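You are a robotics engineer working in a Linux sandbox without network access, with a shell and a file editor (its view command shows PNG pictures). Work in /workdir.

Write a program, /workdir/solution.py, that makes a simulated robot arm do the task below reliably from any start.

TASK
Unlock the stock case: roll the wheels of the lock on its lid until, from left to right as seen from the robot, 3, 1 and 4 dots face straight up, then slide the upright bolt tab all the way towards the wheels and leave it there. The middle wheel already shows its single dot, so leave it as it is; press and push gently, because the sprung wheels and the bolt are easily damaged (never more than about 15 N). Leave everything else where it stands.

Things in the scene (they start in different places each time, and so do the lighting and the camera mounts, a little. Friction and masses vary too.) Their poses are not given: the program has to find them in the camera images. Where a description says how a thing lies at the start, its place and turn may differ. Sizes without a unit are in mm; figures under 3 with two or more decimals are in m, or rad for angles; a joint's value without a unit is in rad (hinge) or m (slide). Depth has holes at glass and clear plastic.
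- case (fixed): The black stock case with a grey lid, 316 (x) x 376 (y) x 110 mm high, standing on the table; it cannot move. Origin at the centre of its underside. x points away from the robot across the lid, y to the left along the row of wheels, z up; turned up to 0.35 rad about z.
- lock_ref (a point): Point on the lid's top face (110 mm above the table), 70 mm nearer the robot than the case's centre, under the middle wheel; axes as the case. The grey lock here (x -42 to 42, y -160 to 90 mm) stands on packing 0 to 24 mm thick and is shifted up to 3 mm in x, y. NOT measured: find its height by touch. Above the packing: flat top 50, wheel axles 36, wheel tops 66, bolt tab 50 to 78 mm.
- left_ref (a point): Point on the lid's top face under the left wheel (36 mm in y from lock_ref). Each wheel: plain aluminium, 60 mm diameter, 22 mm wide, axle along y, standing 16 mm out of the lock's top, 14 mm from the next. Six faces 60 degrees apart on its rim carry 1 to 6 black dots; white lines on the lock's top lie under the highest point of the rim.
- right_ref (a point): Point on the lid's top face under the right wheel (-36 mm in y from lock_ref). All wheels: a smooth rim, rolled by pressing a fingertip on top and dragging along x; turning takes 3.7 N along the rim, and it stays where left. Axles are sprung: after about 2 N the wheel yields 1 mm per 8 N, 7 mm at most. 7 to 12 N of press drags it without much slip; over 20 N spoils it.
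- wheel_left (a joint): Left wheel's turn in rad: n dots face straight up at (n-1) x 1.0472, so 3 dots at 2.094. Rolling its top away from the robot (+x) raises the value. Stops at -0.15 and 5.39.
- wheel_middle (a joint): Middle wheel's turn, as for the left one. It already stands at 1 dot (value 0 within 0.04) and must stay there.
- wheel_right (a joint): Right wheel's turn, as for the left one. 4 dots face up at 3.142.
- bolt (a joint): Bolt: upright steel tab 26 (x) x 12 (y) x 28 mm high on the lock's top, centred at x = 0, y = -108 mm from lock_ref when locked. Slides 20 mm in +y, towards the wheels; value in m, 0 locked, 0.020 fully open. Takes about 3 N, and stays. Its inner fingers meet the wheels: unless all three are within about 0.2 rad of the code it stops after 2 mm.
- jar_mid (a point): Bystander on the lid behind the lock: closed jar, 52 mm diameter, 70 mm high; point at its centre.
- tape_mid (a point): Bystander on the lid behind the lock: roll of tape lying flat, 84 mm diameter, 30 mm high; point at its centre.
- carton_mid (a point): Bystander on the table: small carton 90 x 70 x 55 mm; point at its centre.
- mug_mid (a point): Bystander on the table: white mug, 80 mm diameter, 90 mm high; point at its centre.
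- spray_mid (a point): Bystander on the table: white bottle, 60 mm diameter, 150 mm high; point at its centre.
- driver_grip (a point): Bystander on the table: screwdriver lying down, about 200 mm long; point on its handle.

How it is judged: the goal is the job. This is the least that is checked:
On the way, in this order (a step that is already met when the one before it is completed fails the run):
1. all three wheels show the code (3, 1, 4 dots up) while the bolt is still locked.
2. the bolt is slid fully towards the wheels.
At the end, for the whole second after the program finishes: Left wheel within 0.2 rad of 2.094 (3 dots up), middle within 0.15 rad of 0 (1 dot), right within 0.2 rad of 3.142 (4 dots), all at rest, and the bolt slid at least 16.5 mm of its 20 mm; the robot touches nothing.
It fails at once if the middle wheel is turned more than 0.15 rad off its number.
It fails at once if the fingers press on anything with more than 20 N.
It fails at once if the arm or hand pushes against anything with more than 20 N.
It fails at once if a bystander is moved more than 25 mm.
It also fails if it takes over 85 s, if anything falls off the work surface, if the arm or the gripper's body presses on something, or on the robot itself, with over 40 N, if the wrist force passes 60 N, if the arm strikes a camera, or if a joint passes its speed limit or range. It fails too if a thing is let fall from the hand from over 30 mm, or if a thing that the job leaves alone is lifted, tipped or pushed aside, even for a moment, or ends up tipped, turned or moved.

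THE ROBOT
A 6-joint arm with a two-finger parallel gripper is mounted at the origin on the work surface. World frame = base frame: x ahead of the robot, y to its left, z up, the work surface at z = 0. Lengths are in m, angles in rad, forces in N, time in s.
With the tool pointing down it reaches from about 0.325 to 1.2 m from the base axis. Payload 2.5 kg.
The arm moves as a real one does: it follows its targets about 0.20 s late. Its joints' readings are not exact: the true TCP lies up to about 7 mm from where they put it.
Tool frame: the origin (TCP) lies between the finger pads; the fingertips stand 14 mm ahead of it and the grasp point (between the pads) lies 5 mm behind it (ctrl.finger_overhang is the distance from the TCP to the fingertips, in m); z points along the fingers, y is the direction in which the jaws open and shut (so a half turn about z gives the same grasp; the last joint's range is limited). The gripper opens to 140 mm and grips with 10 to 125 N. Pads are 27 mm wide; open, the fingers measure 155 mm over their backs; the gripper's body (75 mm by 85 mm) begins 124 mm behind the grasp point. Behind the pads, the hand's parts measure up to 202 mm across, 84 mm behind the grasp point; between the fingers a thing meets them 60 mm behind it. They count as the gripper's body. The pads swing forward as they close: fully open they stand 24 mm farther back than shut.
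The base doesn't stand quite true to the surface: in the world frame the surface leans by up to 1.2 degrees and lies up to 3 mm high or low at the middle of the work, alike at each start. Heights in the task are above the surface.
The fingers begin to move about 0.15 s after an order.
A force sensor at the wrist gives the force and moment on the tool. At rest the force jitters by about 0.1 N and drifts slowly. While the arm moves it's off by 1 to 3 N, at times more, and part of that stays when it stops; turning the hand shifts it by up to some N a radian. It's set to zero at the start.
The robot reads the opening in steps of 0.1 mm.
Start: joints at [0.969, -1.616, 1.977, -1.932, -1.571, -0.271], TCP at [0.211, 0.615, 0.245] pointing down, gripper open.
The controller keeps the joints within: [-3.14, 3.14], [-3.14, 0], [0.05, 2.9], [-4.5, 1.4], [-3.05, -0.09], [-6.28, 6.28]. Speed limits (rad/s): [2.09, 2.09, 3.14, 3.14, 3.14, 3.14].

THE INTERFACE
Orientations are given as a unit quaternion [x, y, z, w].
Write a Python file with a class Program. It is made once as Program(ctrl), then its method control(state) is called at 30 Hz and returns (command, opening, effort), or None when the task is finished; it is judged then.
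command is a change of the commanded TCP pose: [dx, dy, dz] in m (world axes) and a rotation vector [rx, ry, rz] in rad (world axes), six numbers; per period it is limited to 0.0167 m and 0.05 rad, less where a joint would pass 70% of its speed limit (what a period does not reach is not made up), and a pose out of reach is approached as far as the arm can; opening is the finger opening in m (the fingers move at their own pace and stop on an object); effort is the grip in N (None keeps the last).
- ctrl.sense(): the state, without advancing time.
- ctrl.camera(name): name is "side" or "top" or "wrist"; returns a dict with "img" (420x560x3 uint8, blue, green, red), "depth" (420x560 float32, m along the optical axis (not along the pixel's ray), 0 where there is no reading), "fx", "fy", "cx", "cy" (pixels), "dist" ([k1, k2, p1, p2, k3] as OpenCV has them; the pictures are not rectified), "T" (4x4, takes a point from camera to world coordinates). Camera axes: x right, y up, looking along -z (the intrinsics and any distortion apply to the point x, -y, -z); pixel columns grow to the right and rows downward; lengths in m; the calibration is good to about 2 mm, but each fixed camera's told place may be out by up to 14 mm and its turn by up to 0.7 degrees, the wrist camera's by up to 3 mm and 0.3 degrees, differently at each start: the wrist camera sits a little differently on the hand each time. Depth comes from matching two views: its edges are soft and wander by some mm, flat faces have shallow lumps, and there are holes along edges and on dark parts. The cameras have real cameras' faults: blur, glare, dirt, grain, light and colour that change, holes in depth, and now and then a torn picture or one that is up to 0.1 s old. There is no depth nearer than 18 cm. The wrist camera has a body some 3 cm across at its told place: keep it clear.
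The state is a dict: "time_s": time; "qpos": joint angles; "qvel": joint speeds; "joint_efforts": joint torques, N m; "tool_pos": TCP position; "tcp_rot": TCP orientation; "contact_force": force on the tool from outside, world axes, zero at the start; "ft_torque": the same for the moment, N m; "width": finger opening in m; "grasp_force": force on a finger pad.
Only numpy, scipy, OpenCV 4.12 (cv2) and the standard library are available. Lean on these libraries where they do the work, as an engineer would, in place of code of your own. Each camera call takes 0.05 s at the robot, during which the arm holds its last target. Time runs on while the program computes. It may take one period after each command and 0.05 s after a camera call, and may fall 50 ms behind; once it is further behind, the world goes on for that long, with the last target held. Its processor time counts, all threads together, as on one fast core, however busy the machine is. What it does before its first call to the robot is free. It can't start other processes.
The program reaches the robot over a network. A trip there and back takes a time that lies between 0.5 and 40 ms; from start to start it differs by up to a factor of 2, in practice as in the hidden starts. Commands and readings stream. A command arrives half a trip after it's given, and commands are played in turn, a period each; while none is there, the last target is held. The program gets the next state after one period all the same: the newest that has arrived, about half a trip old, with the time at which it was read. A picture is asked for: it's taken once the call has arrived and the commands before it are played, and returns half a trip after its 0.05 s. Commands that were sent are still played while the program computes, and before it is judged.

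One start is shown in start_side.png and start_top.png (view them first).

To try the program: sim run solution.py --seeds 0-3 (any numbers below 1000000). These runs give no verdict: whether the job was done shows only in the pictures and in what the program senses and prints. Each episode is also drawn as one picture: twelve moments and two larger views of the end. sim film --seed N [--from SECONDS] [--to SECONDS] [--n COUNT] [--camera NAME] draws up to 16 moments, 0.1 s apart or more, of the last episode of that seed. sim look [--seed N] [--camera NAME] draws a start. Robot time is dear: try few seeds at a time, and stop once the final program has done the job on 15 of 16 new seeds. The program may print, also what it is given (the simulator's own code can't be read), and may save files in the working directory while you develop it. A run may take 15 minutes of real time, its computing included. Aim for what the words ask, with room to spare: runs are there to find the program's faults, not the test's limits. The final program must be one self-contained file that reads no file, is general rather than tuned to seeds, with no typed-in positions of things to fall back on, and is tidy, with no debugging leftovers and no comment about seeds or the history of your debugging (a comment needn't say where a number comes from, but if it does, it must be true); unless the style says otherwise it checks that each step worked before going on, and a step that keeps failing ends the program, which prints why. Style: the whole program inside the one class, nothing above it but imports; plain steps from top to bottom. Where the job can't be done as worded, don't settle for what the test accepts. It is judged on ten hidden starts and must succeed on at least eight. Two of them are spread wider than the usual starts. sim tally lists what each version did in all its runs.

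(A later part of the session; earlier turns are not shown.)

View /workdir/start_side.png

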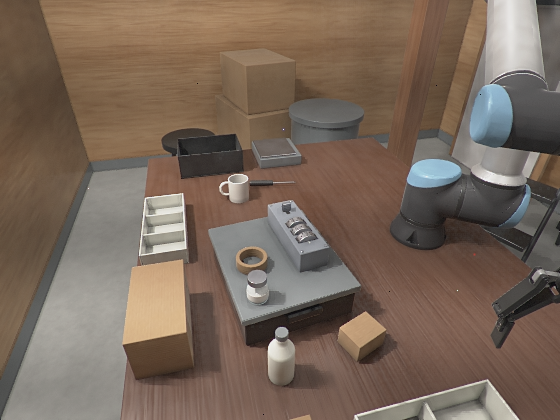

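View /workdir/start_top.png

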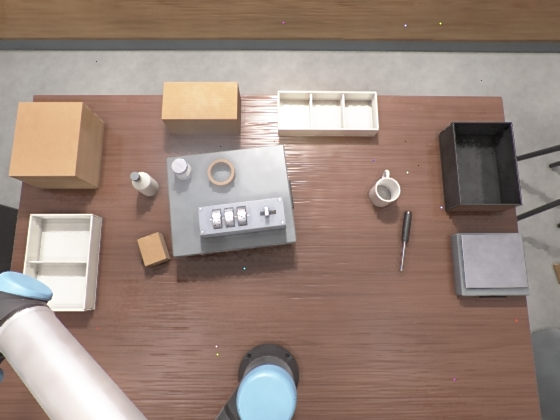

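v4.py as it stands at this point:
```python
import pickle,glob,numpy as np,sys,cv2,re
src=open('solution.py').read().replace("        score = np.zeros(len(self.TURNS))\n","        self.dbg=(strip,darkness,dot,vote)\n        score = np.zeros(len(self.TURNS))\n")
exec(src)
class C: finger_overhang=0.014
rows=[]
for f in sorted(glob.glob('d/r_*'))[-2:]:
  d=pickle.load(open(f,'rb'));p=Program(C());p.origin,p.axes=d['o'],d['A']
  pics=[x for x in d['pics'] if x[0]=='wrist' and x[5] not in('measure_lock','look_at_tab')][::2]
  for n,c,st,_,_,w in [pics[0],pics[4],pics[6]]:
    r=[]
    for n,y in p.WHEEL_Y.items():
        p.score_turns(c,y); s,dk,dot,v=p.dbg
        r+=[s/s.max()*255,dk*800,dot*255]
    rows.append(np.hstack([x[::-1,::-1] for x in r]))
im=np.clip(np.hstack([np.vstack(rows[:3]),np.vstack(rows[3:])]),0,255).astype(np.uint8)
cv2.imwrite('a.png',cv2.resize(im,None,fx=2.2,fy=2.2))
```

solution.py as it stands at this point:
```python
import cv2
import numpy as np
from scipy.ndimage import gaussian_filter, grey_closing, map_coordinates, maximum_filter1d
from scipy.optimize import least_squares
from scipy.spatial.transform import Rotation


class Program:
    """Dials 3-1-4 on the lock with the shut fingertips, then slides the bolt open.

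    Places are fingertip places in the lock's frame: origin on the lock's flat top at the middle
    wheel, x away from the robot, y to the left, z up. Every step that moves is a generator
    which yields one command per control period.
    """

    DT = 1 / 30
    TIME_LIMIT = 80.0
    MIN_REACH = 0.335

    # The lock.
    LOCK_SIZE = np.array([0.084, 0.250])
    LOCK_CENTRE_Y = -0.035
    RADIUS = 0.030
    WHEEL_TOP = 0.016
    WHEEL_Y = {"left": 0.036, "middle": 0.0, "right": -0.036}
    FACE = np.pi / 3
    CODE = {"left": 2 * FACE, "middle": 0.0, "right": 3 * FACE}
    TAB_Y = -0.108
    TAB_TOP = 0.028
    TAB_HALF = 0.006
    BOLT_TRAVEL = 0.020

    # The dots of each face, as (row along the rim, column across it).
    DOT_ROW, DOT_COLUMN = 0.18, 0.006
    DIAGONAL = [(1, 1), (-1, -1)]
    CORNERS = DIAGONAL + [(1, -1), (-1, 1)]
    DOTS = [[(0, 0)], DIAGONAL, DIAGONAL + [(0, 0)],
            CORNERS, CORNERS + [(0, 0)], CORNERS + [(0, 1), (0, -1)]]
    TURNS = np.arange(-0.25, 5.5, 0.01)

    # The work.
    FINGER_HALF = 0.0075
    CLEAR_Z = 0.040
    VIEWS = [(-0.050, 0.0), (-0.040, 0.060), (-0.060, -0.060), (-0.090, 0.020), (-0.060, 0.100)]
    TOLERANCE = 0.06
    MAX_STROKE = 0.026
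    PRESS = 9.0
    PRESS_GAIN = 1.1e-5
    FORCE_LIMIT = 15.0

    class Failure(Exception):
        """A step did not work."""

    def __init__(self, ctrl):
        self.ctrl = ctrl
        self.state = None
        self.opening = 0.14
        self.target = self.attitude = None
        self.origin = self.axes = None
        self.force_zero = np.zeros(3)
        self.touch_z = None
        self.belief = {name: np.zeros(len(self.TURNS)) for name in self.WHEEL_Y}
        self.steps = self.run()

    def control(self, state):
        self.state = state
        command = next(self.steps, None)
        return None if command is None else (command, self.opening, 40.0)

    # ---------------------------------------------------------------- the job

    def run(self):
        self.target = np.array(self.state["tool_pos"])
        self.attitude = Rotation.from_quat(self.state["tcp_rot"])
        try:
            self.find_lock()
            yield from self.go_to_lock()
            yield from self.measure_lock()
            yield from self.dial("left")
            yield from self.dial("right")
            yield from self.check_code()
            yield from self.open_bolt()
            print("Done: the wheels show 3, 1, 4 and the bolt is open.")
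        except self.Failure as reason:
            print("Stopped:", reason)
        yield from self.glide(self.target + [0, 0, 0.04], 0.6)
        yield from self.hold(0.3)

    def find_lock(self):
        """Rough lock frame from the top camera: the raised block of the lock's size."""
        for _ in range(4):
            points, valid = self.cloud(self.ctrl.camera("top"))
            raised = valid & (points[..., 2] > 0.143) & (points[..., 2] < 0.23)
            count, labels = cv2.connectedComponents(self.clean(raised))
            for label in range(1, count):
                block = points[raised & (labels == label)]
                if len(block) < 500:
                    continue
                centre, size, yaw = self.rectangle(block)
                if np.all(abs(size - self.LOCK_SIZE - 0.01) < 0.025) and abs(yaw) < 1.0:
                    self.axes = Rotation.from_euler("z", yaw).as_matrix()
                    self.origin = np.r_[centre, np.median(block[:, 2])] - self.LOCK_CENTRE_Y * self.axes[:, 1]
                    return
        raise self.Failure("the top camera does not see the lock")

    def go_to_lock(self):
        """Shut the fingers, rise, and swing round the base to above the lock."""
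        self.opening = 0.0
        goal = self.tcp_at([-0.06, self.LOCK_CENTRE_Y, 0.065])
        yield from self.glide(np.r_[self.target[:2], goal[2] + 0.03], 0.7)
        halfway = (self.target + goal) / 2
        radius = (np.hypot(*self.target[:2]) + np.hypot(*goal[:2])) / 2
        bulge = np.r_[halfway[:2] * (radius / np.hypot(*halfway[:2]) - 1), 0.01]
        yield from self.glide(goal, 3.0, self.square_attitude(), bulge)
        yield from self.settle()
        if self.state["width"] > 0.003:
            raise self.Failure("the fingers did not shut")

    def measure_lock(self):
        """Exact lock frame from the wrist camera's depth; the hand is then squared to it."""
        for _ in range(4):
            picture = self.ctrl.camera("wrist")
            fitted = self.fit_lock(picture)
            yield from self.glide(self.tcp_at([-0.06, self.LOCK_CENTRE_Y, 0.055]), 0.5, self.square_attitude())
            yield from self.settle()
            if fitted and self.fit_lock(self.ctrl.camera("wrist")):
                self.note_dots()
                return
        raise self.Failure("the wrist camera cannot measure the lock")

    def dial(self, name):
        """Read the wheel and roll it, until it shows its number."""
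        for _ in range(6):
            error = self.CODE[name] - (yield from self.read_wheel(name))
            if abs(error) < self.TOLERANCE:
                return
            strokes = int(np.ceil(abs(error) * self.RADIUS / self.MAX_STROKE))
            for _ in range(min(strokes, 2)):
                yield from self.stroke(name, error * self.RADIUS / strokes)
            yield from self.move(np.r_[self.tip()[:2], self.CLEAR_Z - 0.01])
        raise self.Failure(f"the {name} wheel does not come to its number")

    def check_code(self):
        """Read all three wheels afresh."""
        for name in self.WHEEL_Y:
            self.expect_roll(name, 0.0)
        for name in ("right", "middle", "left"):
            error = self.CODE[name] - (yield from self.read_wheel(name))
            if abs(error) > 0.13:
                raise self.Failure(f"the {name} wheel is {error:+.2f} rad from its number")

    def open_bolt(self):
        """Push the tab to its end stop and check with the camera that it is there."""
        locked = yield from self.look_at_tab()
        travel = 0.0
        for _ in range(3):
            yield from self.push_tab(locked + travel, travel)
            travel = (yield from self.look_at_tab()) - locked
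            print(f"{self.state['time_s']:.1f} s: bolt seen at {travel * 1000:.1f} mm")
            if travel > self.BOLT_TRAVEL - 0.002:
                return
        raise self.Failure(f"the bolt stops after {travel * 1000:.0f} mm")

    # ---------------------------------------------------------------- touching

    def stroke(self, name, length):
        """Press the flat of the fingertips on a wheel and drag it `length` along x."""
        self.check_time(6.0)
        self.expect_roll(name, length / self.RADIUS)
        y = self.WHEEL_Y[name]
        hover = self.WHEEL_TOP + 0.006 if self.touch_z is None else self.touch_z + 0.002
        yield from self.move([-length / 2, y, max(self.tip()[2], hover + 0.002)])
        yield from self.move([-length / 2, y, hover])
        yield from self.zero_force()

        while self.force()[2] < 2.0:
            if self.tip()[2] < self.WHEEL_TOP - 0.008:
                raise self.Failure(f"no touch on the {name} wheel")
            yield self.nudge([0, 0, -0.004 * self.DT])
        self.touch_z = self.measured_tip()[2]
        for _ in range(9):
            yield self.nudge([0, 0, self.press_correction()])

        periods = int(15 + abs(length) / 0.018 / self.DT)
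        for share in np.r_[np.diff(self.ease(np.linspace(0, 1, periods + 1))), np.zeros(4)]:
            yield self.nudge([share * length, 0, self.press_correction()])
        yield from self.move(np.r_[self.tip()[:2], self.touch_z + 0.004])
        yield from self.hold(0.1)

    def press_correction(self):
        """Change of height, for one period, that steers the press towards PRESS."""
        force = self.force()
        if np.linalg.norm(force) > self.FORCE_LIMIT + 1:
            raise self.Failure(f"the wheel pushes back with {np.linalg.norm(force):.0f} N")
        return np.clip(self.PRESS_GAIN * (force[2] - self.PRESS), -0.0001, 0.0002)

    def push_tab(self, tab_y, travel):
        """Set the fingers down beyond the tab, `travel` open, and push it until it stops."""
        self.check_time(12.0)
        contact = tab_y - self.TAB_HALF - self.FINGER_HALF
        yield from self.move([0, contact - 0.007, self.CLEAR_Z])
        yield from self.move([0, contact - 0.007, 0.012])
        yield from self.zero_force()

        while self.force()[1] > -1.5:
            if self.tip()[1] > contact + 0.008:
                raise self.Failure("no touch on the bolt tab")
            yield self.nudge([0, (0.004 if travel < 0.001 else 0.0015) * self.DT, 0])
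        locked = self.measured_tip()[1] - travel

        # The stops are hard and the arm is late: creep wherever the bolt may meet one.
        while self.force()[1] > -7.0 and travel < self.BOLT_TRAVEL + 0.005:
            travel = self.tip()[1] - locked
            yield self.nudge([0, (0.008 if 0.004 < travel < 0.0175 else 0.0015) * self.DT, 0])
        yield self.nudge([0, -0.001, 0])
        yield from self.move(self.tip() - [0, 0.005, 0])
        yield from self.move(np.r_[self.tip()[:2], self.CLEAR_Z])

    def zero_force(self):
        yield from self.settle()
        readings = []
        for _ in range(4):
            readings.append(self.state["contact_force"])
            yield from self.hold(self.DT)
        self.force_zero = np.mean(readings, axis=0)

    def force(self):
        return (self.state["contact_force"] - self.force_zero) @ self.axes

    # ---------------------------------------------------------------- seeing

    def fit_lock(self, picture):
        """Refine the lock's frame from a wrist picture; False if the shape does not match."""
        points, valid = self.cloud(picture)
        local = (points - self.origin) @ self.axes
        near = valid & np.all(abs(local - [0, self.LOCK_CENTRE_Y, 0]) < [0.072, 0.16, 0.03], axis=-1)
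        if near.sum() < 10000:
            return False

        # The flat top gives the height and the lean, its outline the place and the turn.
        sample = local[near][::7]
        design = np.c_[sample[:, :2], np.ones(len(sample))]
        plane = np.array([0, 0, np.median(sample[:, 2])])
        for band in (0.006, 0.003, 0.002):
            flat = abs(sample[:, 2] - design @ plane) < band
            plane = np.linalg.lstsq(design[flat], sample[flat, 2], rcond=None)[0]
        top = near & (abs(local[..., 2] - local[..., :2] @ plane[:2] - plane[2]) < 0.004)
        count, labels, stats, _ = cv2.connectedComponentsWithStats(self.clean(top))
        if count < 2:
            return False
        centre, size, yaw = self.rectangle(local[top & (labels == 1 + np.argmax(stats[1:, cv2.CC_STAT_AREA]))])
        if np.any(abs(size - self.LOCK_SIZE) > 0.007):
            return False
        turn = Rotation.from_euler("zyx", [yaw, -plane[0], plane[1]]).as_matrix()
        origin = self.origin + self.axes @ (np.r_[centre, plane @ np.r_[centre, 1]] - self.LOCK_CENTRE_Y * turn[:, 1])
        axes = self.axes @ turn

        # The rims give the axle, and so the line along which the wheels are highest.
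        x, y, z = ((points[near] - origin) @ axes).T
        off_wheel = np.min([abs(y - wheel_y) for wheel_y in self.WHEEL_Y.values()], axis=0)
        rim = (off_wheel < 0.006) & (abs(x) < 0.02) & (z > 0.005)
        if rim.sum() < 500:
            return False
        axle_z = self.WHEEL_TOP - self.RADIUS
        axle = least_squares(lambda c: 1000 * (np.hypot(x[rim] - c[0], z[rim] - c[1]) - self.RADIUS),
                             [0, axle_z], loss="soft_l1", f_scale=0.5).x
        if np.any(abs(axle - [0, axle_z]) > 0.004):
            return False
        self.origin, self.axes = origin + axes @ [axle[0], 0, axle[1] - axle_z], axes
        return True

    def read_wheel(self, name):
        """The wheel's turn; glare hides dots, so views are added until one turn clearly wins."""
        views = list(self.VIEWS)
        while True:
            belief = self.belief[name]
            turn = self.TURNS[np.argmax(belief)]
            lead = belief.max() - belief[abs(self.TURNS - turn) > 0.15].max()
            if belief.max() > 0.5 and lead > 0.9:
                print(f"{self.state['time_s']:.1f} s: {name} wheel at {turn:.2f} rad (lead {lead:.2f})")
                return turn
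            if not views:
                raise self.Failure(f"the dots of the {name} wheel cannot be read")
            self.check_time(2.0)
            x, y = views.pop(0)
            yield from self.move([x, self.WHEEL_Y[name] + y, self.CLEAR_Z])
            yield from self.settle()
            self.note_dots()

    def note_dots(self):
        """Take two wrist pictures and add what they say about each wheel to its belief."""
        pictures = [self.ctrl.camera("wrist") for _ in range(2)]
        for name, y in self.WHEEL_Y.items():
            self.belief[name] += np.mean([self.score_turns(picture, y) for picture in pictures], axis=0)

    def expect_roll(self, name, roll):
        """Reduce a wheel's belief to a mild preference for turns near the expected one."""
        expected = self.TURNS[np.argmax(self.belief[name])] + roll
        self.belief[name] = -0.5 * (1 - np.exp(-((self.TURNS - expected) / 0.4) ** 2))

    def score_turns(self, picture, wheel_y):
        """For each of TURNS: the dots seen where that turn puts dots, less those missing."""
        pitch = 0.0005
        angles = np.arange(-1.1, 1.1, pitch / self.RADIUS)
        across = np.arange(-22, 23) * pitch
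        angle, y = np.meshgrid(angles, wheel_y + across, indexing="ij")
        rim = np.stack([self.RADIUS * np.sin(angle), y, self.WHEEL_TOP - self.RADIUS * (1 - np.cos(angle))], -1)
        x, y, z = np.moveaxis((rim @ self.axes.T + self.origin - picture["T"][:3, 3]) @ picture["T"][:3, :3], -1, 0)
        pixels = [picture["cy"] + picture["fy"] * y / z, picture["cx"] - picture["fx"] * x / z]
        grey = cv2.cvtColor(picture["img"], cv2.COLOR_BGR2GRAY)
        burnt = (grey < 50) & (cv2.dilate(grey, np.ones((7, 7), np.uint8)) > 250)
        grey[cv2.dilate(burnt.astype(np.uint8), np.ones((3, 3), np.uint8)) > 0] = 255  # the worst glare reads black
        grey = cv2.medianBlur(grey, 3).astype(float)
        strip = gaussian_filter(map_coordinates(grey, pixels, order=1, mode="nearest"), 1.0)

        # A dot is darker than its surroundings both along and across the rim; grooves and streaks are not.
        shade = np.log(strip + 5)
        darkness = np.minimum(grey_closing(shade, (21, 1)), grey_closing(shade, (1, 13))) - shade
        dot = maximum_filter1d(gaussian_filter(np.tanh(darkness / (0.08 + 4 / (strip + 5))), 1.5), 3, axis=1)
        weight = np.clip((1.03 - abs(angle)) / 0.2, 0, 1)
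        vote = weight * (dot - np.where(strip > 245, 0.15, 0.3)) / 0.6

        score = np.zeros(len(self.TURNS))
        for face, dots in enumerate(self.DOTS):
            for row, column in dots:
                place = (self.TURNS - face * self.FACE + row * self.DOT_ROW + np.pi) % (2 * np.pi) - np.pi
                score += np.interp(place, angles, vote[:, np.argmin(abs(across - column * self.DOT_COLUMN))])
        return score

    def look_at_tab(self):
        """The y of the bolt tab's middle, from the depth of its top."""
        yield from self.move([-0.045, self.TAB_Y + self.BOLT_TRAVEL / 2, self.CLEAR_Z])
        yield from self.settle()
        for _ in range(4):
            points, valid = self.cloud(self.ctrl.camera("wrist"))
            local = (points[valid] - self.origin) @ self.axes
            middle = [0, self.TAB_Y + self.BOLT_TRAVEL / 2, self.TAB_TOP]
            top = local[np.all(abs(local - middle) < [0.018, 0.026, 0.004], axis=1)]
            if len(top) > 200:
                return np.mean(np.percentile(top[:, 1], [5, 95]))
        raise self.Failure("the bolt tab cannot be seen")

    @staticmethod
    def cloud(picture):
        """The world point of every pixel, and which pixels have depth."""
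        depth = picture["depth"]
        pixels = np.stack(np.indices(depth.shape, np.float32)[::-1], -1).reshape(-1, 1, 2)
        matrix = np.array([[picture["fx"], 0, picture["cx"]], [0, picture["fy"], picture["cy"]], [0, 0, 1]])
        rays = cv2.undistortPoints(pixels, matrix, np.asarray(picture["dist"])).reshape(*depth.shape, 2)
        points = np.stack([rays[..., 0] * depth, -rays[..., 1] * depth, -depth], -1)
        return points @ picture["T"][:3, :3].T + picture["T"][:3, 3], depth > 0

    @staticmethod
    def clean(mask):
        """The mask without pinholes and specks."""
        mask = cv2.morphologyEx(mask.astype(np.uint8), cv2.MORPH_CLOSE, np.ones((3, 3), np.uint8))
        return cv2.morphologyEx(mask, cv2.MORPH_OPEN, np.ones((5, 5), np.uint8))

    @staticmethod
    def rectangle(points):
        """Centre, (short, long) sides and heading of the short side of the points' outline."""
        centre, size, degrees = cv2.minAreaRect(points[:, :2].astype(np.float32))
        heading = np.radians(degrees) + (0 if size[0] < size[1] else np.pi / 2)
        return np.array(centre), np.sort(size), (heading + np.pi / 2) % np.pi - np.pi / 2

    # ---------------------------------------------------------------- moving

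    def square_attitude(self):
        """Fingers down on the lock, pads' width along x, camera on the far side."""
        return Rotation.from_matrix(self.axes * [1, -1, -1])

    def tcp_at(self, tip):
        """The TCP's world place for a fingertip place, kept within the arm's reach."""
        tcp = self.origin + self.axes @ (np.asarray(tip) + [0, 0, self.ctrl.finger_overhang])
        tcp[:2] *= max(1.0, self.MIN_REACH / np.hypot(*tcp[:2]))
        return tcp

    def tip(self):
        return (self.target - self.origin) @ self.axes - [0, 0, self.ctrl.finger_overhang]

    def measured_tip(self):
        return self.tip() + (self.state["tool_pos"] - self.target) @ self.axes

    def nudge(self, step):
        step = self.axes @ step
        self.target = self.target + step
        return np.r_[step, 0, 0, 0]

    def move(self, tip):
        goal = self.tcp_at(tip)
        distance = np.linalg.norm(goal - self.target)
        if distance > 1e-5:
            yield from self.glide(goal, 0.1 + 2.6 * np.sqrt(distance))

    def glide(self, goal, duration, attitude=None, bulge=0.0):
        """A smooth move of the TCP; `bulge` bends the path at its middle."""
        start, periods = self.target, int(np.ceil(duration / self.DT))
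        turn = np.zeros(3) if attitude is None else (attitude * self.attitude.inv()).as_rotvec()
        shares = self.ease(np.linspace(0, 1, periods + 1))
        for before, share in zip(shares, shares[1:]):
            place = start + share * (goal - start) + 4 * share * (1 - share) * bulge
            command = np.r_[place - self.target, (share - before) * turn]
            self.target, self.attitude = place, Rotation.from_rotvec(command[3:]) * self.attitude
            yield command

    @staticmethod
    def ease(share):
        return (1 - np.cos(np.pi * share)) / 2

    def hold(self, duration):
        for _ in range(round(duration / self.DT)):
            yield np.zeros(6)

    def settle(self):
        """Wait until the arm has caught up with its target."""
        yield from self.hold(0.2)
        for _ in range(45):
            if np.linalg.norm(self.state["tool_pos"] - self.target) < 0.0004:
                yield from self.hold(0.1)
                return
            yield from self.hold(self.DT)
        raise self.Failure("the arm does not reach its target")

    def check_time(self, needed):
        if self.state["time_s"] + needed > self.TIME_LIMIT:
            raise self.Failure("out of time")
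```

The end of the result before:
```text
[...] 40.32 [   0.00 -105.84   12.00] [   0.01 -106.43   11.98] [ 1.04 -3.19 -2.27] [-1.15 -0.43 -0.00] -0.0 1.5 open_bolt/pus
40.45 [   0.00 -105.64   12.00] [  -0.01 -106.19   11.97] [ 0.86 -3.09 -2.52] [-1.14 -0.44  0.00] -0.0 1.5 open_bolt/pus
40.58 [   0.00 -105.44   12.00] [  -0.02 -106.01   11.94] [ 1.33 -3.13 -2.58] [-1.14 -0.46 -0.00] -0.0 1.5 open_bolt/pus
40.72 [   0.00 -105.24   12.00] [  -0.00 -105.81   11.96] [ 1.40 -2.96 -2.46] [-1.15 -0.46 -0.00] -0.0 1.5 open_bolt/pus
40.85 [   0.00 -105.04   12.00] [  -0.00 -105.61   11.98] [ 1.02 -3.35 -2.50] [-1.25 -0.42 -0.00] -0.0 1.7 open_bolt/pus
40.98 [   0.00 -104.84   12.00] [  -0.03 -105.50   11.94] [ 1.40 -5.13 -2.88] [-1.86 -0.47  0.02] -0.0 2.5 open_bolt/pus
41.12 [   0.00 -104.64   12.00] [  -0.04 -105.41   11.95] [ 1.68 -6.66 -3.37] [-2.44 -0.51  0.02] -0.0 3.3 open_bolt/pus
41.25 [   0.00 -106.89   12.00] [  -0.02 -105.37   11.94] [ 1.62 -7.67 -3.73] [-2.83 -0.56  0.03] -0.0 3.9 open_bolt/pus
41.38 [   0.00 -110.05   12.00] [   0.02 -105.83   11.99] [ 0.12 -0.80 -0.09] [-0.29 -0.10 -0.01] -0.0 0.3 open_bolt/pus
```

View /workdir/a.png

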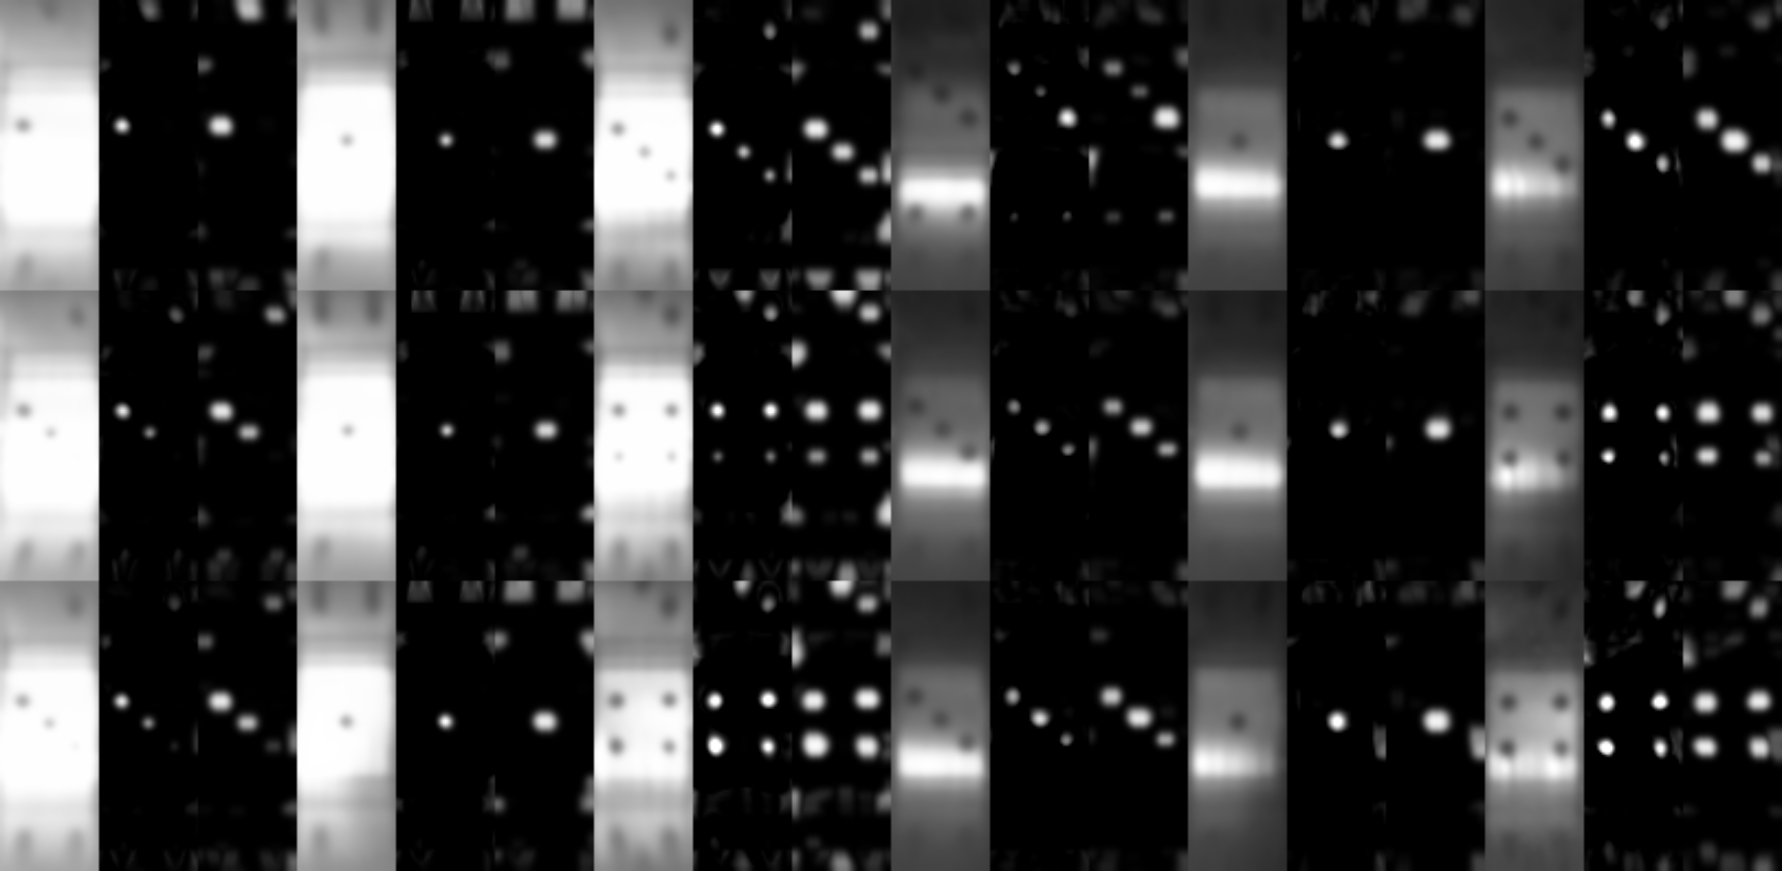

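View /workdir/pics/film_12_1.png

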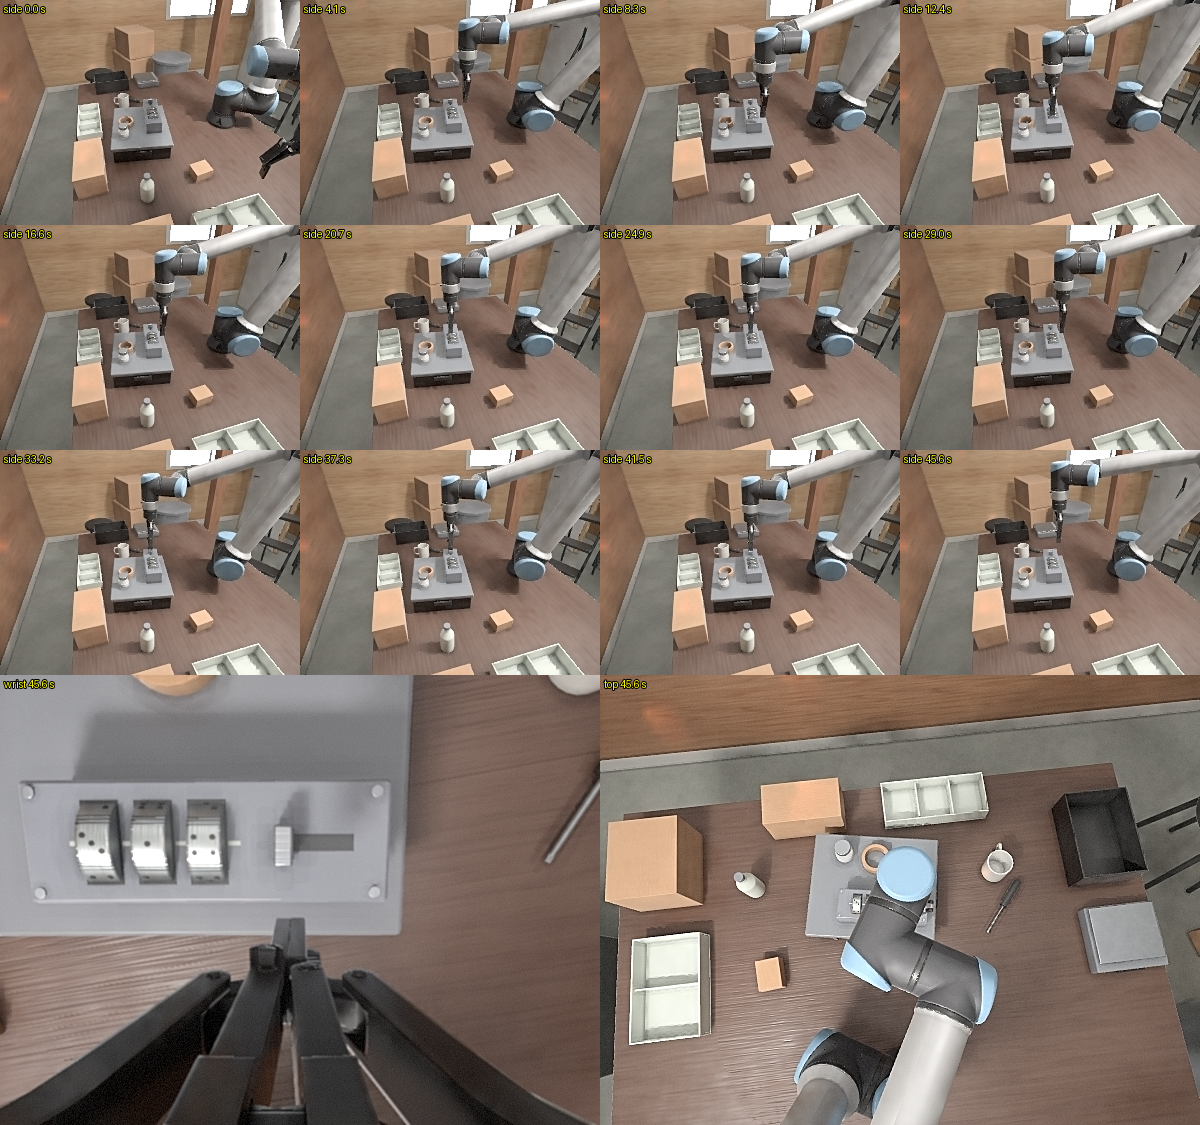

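```bash
cd /workdir; python3 - <<'E'
s=open('solution.py').read()
def rep(a,b):
    global s
    assert s.count(a)==1,a
    s=s.replace(a,b)
rep("""        darkness = np.minimum(grey_closing(shade, (21, 1)), grey_closing(shade, (1, 13))) - shade
""","""        darkness = white_tophat(black_tophat(shade, (1, 15)), (31, 1))
""")
rep("import gaussian_filter, grey_closing, map_coordinates, maximum_filter1d","import black_tophat, gaussian_filter, map_coordinates, maximum_filter1d, white_tophat")
rep("# A dot is darker than its surroundings both along and across the rim; grooves and streaks are not.","# A dot is a dark patch that is short both across and along the rim, unlike grooves and streaks.")
rep("FINGER_HALF = 0.0075","FINGER_HALF = 0.009")
s=s.replace("contact - 0.007","contact - 0.009")
open('solution.py','w').write(s)
E
cat > ev.py <<'E'
import pickle,glob,numpy as np,sys
class C: finger_overhang=0.014
def groups():
    """(pictures of one unchanged wheel state, frame, wheel)"""
    G=[]
    for f in sorted(glob.glob('d/e1_*')):
        d=pickle.load(open(f,'rb')); p=Program(C()); p.origin,p.axes=d['o'],d['A']
        p.fit_lock(d['pics'][0][1]);p.fit_lock(d['pics'][1][1])
        for n in p.WHEEL_Y: G.append((f[-8:],n,p.origin,p.axes,[d['pics'][i][1] for i in(1,2,5,6)]))
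    for f in sorted(glob.glob('d/r_*')):
        d=pickle.load(open(f,'rb'))
        for n,y in Program.WHEEL_Y.items():
            ts=np.array([st['time_s'] for tag,st,tg,_ in d['log'] if tag.endswith('stroke') and abs(((tg-d['o'])@d['A'])[1]-y)<0.01])
            g={}
            for x in [x for x in d['pics'] if x[0]=='wrist' and x[5] not in('measure_lock','look_at_tab')][::2]:
                g.setdefault((ts<x[2]['time_s']).sum(),[]).append(x[1])
            for v in g.values(): G.append((f[-8:],n,d['o'],d['A'],v))
    return G
def evaluate(P,G,verbose=True):
    p=P(C());L=[]
    for f,n,o,A,pics in G:
        p.origin,p.axes=o,A
        S=np.array([p.score_turns(c,p.WHEEL_Y[n]) for c in pics]); t=p.TURNS[S.sum(0).argmax()]; k=abs(p.TURNS-t)>0.15
        l=S[:,~k].max(1)-S[:,k].max(1); L+=list(l)
        if verbose: print(f,'%-6s %.2f spread %.2f min-score %5.2f'%(n,t,np.ptp(p.TURNS[~k][S[:,~k].argmax(1)]),S.max(1).min()),l.round(2))
    print('leads pct 0,1,5,25,50',np.percentile(L,[0,1,5,25,50]).round(2),len(L))
src=open('solution.py').read(); exec(src)
if __name__=='__main__':
    np.set_printoptions(linewidth=200,suppress=True)
    evaluate(Program,groups())
E
python3 ev.py; python3 v4.py
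```

View /workdir/a.png

```text
80813.pk left   2.47 spread 0.02 min-score  6.37 [1.53 1.86 1.63 1.4 ]
80813.pk middle 0.03 spread 0.01 min-score  2.31 [1.6  1.58 1.77 1.49]
80813.pk right  2.47 spread 0.01 min-score  6.81 [1.87 1.95 1.98 1.82]
81022.pk left   1.00 spread 0.01 min-score  1.22 [1.09 1.07 1.15 1.12]
81022.pk middle 0.03 spread 0.00 min-score  2.57 [1.38 1.47 1.71 1.49]
81022.pk right  2.03 spread 0.00 min-score  4.39 [0.96 1.36 0.99 0.76]
81335.pk left   2.63 spread 0.01 min-score  3.86 [1.94 1.95 1.86 1.74]
81335.pk middle 0.03 spread 0.01 min-score  0.86 [1.34 1.47 1.33 1.66]
81335.pk right  2.13 spread 0.01 min-score  4.72 [1.04 1.22 1.28 1.05]
81373.pk left   2.47 spread 0.02 min-score  4.38 [1.97 1.94 1.89 1.94]
81373.pk middle 0.03 spread 0.02 min-score  1.13 [1.37 1.75 1.6  1.46]
81373.pk right  2.11 spread 0.03 min-score  3.72 [1.36 1.14 0.99 1.36]
09358.pk left   1.01 spread 0.01 min-score  1.38 [1. 1.]
09358.pk left   2.09 spread 0.01 min-score  3.12 [0.89 0.88 0.88 0.81 0.85 0.87 0.85]
09358.pk middle 0.03 spread 0.00 min-score  1.63 [1.49 1.92 1.97 1.51 1.49 1.49 1.75 1.45 1.36]
09358.pk right  2.04 spread 0.00 min-score  4.30 [0.89 0.87 0.94 1.04]
09358.pk right  3.15 spread 0.02 min-score  2.51 [0.61 0.64 0.64 0.63 0.66]
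87999.pk left   2.46 spread 0.02 min-score  4.58 [1.95 1.97 1.73]
87999.pk left   2.13 spread 0.02 min-score  2.34 [1.38 1.03 1.21 0.77 0.93]
87999.pk middle 0.04 spread 0.02 min-score  0.96 [1.5  1.59 1.57 1.43 1.52 1.41 1.52 1.55]
87999.pk right  2.12 spread 0.01 min-score  2.72 [1.02 0.94 1.18 0.95]
87999.pk right  3.14 spread 0.02 min-score  3.36 [0.86 0.87 0.92 0.82]
leads pct 0,1,5,25,50 [0.61 0.63 0.75 0.97 1.37] 99
```

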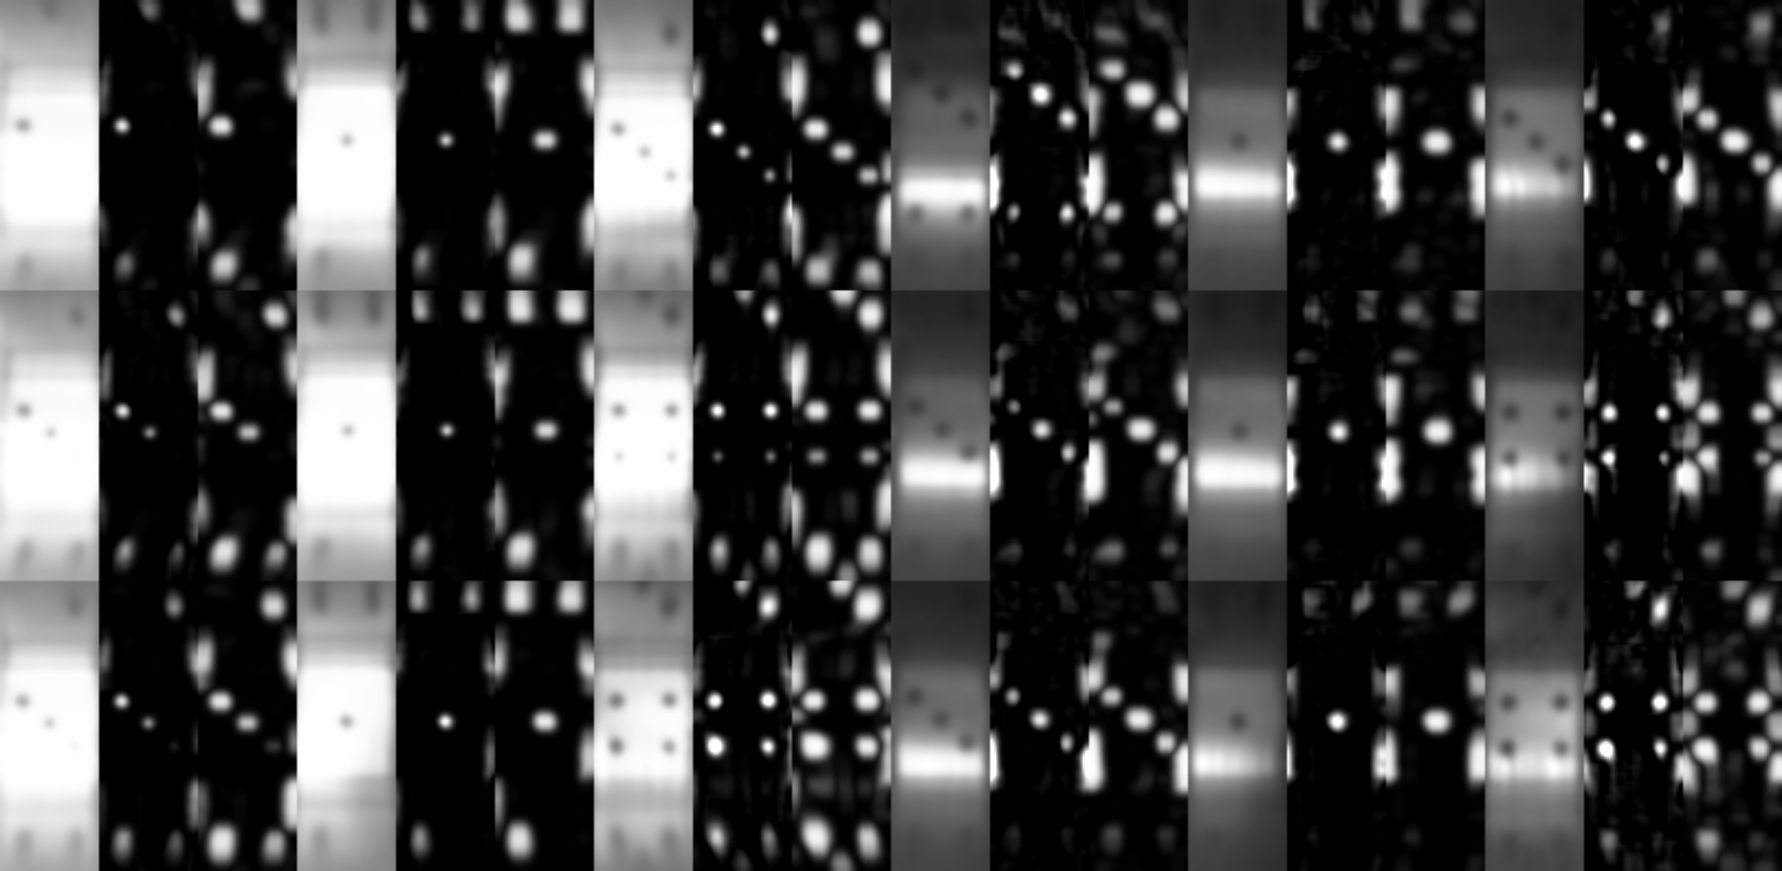

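```bash
cd /workdir; python3 - <<'E'
s=open('solution.py').read()
def rep(a,b):
    global s
    assert s.count(a)==1,a
    s=s.replace(a,b)
def between(a,b,new):
    global s
    i=s.index(a);j=s.index(b,i); s=s[:i]+new+s[j:]
between("    def find_lock","    def go_to_lock",'''    def find_lock(self):
        """Rough lock frame from the top camera: the raised block of the lock's size."""
        for _ in range(4):
            points, valid = self.cloud(self.ctrl.camera("top"))
            blocks = []
            for level in np.arange(0.125, 0.19, 0.01):
                raised = valid & (points[..., 2] > level) & (points[..., 2] < 0.24)
                _, labels, stats, _ = cv2.connectedComponentsWithStats(self.clean(raised))
                for label in 1 + np.flatnonzero(stats[1:, cv2.CC_STAT_AREA] > 1000):
                    block = points[raised & (labels == label)]
                    if len(block) < 1000:
                        continue
                    centre, size, yaw = self.rectangle(block)
                    if np.all(abs(size - self.LOCK_SIZE - 0.01) < 0.02) and abs(yaw) < 1.0:
                        blocks.append([*centre, np.median(block[:, 2]), yaw])
            if blocks:
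                *centre, yaw = np.median(blocks, axis=0)
                self.axes = Rotation.from_euler("z", yaw).as_matrix()
                self.origin = centre - self.LOCK_CENTRE_Y * self.axes[:, 1]
                return
        raise self.Failure("the top camera does not see the lock")

''')
rep("""        yield from self.glide(goal, 3.0, self.square_attitude(), bulge)""",
"""        duration = max(3.0, np.linalg.norm(goal - self.target) / 0.24)
        yield from self.glide(goal, duration, self.square_attitude(), bulge)""")
between("    def dial","    def open_bolt",'''    def dial(self, name, tolerance=0.06):
        """Read the wheel and roll it, until it shows its number."""
        for _ in range(7):
            error = self.CODE[name] - (yield from self.read_wheel(name))
            if abs(error) < tolerance:
                return
            strokes = int(np.ceil(abs(error) * self.RADIUS / self.MAX_STROKE))
            for _ in range(min(strokes, 2)):
                yield from self.stroke(name, error * self.RADIUS / strokes)
            yield from self.move(np.r_[self.tip()[:2], self.TAB_TOP])
        raise self.Failure(f"the {name} wheel does not come to its number")

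    def check_code(self):
        """Read all three wheels afresh; an outer one that is off is dialled again."""
        for name in self.WHEEL_Y:
            self.expect_roll(name, 0.0)
        yield from self.dial("right", tolerance=0.1)
        yield from self.dial("left", tolerance=0.1)
        if abs((yield from self.read_wheel("middle")) - self.CODE["middle"]) > 0.15:
            raise self.Failure("the middle wheel is off its number")

''')
between("    def stroke","    def press_correction",'''    def stroke(self, name, length):
        """Press the flat of the fingertips on a wheel and drag it `length` along x."""
        self.check_time(6.0)
        self.expect_roll(name, length / self.RADIUS)
        start = [-length / 2, self.WHEEL_Y[name]]
        yield from self.move([*start, max(self.tip()[2], self.hover_z + 0.002)])
        yield from self.move([*start, self.hover_z])
        yield from self.zero_force()

        while self.force()[2] < self.PRESS - 2.5:
            if self.tip()[2] < self.WHEEL_TOP - 0.009:
                raise self.Failure(f"no touch on the {name} wheel")
            yield self.nudge([0, 0, -0.004 * self.DT if self.force()[2] < 1.5 else self.press_correction()])
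        self.hover_z = self.measured_tip()[2] + 0.003

        periods = int(15 + abs(length) / 0.018 / self.DT)
        for share in np.r_[np.diff(self.ease(np.linspace(0, 1, periods + 1))), np.zeros(4)]:
            yield self.nudge([share * length, 0, self.press_correction()])
        yield from self.move(np.r_[self.tip()[:2], self.hover_z + 0.002])
        yield from self.hold(0.1)

''')
rep("self.touch_z = None","self.hover_z = self.WHEEL_TOP + 0.006")
rep("    TOLERANCE = 0.06\n","")
rep("self.FORCE_LIMIT + 1:","self.FORCE_LIMIT:")
rep("PRESS = 9.0","PRESS = 9.5")
open('solution.py','w').write(s)
E
cat > t2.py <<'E'
import pickle,glob,time,numpy as np
from solution import Program
for f in sorted(glob.glob('d/cap_*')):
    d=pickle.load(open(f,'rb'))
    for dz in(-0.012,0,0.012):
        class C:
            def camera(s,n):
                c=dict(d['top']);c['T']=c['T'].copy();c['T'][2,3]+=dz;return c
        p=Program(C());t=time.time();p.find_lock();print(p.origin.round(4),np.arctan2(p.axes[1,0],p.axes[0,0]).round(3),'%.2f'%(time.time()-t),end=' | ')
    print()
E
cat > sm.py <<'E'
import pickle,glob,numpy as np,sys,itertools
np.set_printoptions(precision=1,suppress=True)
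for f in sorted(glob.glob('d/r_*'))[-int(sys.argv[1]):]:
    d=pickle.load(open(f,'rb'));o,A=d['o'],d['A'];print(f,o.round(3).tolist(),'yaw %.2f'%np.arctan2(A[1,0],A[0,0]))
    for tag,g in itertools.groupby(d['log'],lambda l:l[0].split('/')[-1]):
        if tag in('stroke','push_tab'):
            g=list(g);F=np.array([(l[1]['contact_force']-l[3])@A for l in g]);P=np.array([(l[1]['tool_pos']-o)@A-[0,0,.014] for l in g])*1e3
            if tag=='stroke':
                i=np.argmax(F[:,2]>2);j=np.argmax(F[:,2]>7)
                print('  stroke t %.1f dur %.1f start z %.1f touch z %.1f dx %.1f Fz %.1f..%.1f |F|max %.1f Fy %.1f'%(g[0][1]['time_s'],len(g)/30,P[0,2],P[i,2],P[-1,0]-P[0,0],F[j:,2].min(),F[j:,2].max(),np.linalg.norm(F,axis=1).max(),abs(F[:,1]).max()))
            else:
                i=np.argmax(F[:,1]<-1.5)
                print('  push t %.1f dur %.1f start %.1f touch %.1f travel %.1f Fy med %.1f'%(g[0][1]['time_s'],len(g)/30,P[0,1],P[i,1],P[-1,1]-P[i,1],np.median(F[i:,1])),F[-1])
E
python3 t2.py; cat solution.py wrap.txt > dbg.py; sim run dbg.py --seeds 2-7; python3 sm.py 6
```

```text
[0.5005 0.0066 0.167 ] -0.468 0.10 | [0.5013 0.0068 0.1789] -0.469 0.07 | [0.5019 0.0076 0.1908] -0.466 0.08 | 
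[ 0.4315 -0.0339  0.1756] -0.119 0.09 | [ 0.4315 -0.0336  0.1875] -0.119 0.08 | [ 0.4322 -0.0337  0.1995] -0.114 0.10 | 
[0.4986 0.0363 0.1659] -0.321 0.11 | [0.499  0.0364 0.1779] -0.322 0.08 | [0.4984 0.0364 0.19  ] -0.322 0.09 | 
[0.4913 0.0536 0.1654] -0.159 0.11 | [0.4936 0.0538 0.1773] -0.16 0.13 | [0.4935 0.0542 0.1892] -0.158 0.10 | 
[0.4671 0.0079 0.1515] -0.005 0.08 | [0.4676 0.0075 0.1633] -0.005 0.09 | [0.4684 0.0076 0.1751] 0.0 0.09 | 
[0.5437 0.0239 0.1541] -0.294 0.08 | [0.5451 0.0237 0.1659] -0.295 0.09 | [0.5467 0.0242 0.1777] -0.295 0.10 | 
seed 2: ran (41.68 s)
  peaks (forces smoothed over 0.04 s; joint_speed as a share of its limit): {'wrist_N': 10.37, 'joint_speed': 0.35}
  printed:
    5.4 s: left wheel at 2.63 rad (lead 1.97)
    13.5 s: left wheel at 2.13 rad (lead 1.52)
    13.5 s: right wheel at 2.13 rad (lead 1.97)
    24.3 s: right wheel at 3.16 rad (lead 1.36)
    24.8 s: right wheel at 3.15 rad (lead 1.34)
    24.8 s: left wheel at 2.14 rad (lead 1.51)
    24.8 s: middle wheel at 0.03 rad (lead 1.89)
    39.3 s: bolt seen at 19.6 mm
    Done: the wheels show 3, 1, 4 and the bolt is open.
    /workdir/d/r_1799220765130.pk
seed 3: ran (37.74 s)
  peaks (forces smoothed over 0.04 s; joint_speed as a share of its limit): {'wrist_N': 10.19, 'joint_speed': 0.46}
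  printed:
    5.3 s: left wheel at 2.46 rad (lead 1.50)
    13.6 s: left wheel at 2.14 rad (lead 1.70)
    13.6 s: right wheel at 2.46 rad (lead 3.87)
    20.6 s: right wheel at 3.14 rad (lead 1.39)
    21.1 s: right wheel at 3.14 rad (lead 1.38)
    21.1 s: left wheel at 2.13 rad (lead 1.70)
    21.1 s: middle wheel at 0.02 rad (lead 2.15)
    35.4 s: bolt seen at 19.7 mm
    Done: the wheels show 3, 1, 4 and the bolt is open.
    /workdir/d/r_1799220754612.pk
seed 4: ran (51.61 s)
  peaks (forces smoothed over 0.04 s; joint_speed as a share of its limit): {'wrist_N': 10.22, 'joint_speed': 0.34}
  printed:
    5.3 s: left wheel at 3.43 rad (lead 2.28)
    17.4 s: left wheel at 2.17 rad (lead 1.45)
    23.2 s: left wheel at 2.14 rad (lead 1.40)
    23.2 s: right wheel at 1.76 rad (lead 2.36)
    34.6 s: right wheel at 3.16 rad (lead 1.14)
    35.1 s: right wheel at 3.16 rad (lead 1.16)
    35.1 s: left wheel at 2.13 rad (lead 1.87)
    35.1 s: middle wheel at 0.02 rad (lead 2.23)
    49.3 s: bolt seen at 19.5 mm
    Done: the wheels show 3, 1, 4 and the bolt is open.
    /workdir/d/r_1799220797288.pk
seed 5: ran (36.91 s)
  peaks (forces smoothed over 0.04 s; joint_speed as a share of its limit): {'wrist_N': 10.28, 'joint_speed': 0.4}
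  printed:
    6.9 s: left wheel at 2.11 rad (lead 2.17)
    6.9 s: right wheel at 1.71 rad (lead 3.81)
    19.4 s: right wheel at 3.14 rad (lead 1.41)
    19.9 s: right wheel at 3.13 rad (lead 1.43)
    19.9 s: left wheel at 2.11 rad (lead 1.54)
    19.9 s: middle wheel at 0.02 rad (lead 2.02)
    34.6 s: bolt seen at 19.8 mm
    Done: the wheels show 3, 1, 4 and the bolt is open.
    /workdir/d/r_1799220755026.pk
seed 6: ran (52.93 s)
  peaks (forces smoothed over 0.04 s; joint_speed as a share of its limit): {'wrist_N': 10.24, 'joint_speed': 0.37}
  printed:
    5.3 s: left wheel at 3.32 rad (lead 1.87)
    18.6 s: left wheel at 2.19 rad (lead 1.58)
    24.6 s: left wheel at 2.13 rad (lead 1.59)
    24.6 s: right wheel at 2.05 rad (lead 3.69)
    35.6 s: right wheel at 3.13 rad (lead 1.44)
    36.1 s: right wheel at 3.13 rad (lead 1.40)
    36.1 s: left wheel at 2.12 rad (lead 1.58)
    36.1 s: middle wheel at 0.02 rad (lead 2.10)
    50.6 s: bolt seen at 19.3 mm
    Done: the wheels show 3, 1, 4 and the bolt is open.
    /workdir/d/r_1799220891641.pk
seed 7: ran (46.18 s)
  peaks (forces smoothed over 0.04 s; joint_speed as a share of its limit): {'wrist_N': 10.3, 'joint_speed': 0.28}
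  printed:
    5.2 s: left wheel at 0.63 rad (lead 1.55)
    18.6 s: left wheel at 2.10 rad (lead 1.55)
    18.6 s: right wheel at 2.18 rad (lead 2.64)
    29.4 s: right wheel at 3.15 rad (lead 1.37)
    29.9 s: right wheel at 3.15 rad (lead 1.36)
    29.9 s: left wheel at 2.10 rad (lead 1.80)
    29.9 s: middle wheel at -0.01 rad (lead 2.20)
    43.9 s: bolt seen at 19.5 mm
    Done: the wheels show 3, 1, 4 and the bolt is open.
    /workdir/d/r_1799220875420.pk
seed 2 drawn, picture: /workdir/pics/film_18_2.png
seed 3 drawn, picture: /workdir/pics/film_18_3.png
seed 4 drawn, picture: /workdir/pics/film_18_4.png
seed 5 drawn, picture: /workdir/pics/film_18_5.png
seed 6 drawn, picture: /workdir/pics/film_18_6.png
seed 7 drawn, picture: /workdir/pics/film_18_7.png
6 run
d/r_1799220754612.pk [0.434, -0.025, 0.186] yaw -0.13
  stroke t 7.7 dur 3.9 start z 22.1 touch z 13.6 dx -9.4 Fz 6.2..8.9 |F|max 9.7 Fy 1.5
  stroke t 15.8 dur 2.8 start z 16.0 touch z 14.1 dx 20.1 Fz 7.1..9.4 |F|max 10.3 Fy 2.0
  push t 24.6 dur 8.8 start -132.7 touch -123.4 travel 20.5 Fy med -3.4 [ 2.9 -7.3 -5.4]
d/r_1799220755026.pk [0.474, 0.008, 0.174] yaw 0.02
  stroke t 9.0 dur 3.7 start z 22.1 touch z 16.4 dx 21.1 Fz 7.1..9.5 |F|max 10.4 Fy 2.5
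  stroke t 14.4 dur 2.9 start z 18.8 touch z 16.4 dx 21.0 Fz 7.3..9.8 |F|max 10.8 Fy 2.8
  push t 23.4 dur 9.1 start -132.7 touch -122.1 travel 20.5 Fy med -3.1 [ 1.1 -7.4 -4.3]
d/r_1799220765130.pk [0.492, 0.033, 0.169] yaw -0.33
  stroke t 7.8 dur 3.6 start z 22.0 touch z 15.7 dx -14.3 Fz 6.3..9.3 |F|max 10.1 Fy 0.8
  stroke t 15.7 dur 2.5 start z 18.0 touch z 16.0 dx 14.9 Fz 7.0..9.5 |F|max 10.3 Fy 0.6
  stroke t 19.7 dur 2.6 start z 18.4 touch z 16.1 dx 14.8 Fz 7.0..9.6 |F|max 10.3 Fy 0.6
  push t 28.3 dur 9.0 start -132.8 touch -122.7 travel 20.5 Fy med -3.2 [ 1.  -7.2 -2.6]
d/r_1799220797288.pk [0.555, 0.02, 0.182] yaw -0.29
  stroke t 7.7 dur 3.4 start z 22.1 touch z 17.5 dx -18.4 Fz 6.4..9.5 |F|max 10.3 Fy 0.9
  stroke t 12.7 dur 2.9 start z 19.8 touch z 17.5 dx -18.3 Fz 6.0..9.8 |F|max 10.5 Fy 0.8
  stroke t 19.4 dur 1.8 start z 19.8 touch z 17.6 dx -1.0 Fz 6.3..8.5 |F|max 9.2 Fy 0.6
  stroke t 25.3 dur 2.7 start z 19.9 touch z 18.2 dx 20.5 Fz 7.1..9.6 |F|max 10.3 Fy 0.7
  stroke t 29.7 dur 2.9 start z 20.4 touch z 18.1 dx 20.5 Fz 7.2..9.5 |F|max 10.2 Fy 0.7
  push t 38.5 dur 8.8 start -132.6 touch -123.3 travel 20.4 Fy med -3.1 [ 1.8 -7.2 -3.6]
d/r_1799220875420.pk [0.464, 0.167, 0.168] yaw -0.00
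  stroke t 7.6 dur 4.3 start z 22.1 touch z 14.2 dx 21.7 Fz 7.3..9.5 |F|max 10.4 Fy 2.2
  stroke t 13.6 dur 3.0 start z 16.5 touch z 14.2 dx 21.7 Fz 7.3..9.5 |F|max 10.5 Fy 1.9
  stroke t 20.8 dur 2.5 start z 16.5 touch z 14.5 dx 14.1 Fz 7.3..9.5 |F|max 10.2 Fy 1.0
  stroke t 24.8 dur 2.5 start z 16.8 touch z 14.5 dx 14.1 Fz 7.1..9.7 |F|max 10.3 Fy 1.0
  push t 33.3 dur 8.5 start -132.9 touch -124.5 travel 20.5 Fy med -3.3 [ 2.  -7.1 -3.4]
d/r_1799220891641.pk [0.51, 0.021, 0.188] yaw 0.01
  stroke t 7.7 dur 4.5 start z 22.0 touch z 12.7 dx -16.6 Fz 6.7..9.3 |F|max 10.1 Fy 1.3
  stroke t 13.8 dur 2.7 start z 15.0 touch z 12.7 dx -16.7 Fz 6.3..9.5 |F|max 10.4 Fy 1.3
  stroke t 20.6 dur 1.9 start z 15.0 touch z 12.8 dx -1.5 Fz 6.4..8.2 |F|max 9.0 Fy 1.0
  stroke t 26.7 dur 2.5 start z 15.1 touch z 13.2 dx 16.0 Fz 7.2..9.4 |F|max 10.3 Fy 1.9
  stroke t 30.8 dur 2.7 start z 15.5 touch z 13.2 dx 16.0 Fz 7.1..9.5 |F|max 10.6 Fy 2.4
  push t 39.6 dur 8.9 start -132.6 touch -122.5 travel 20.5 Fy med -3.3 [ 2.1 -7.3 -4.7]
```

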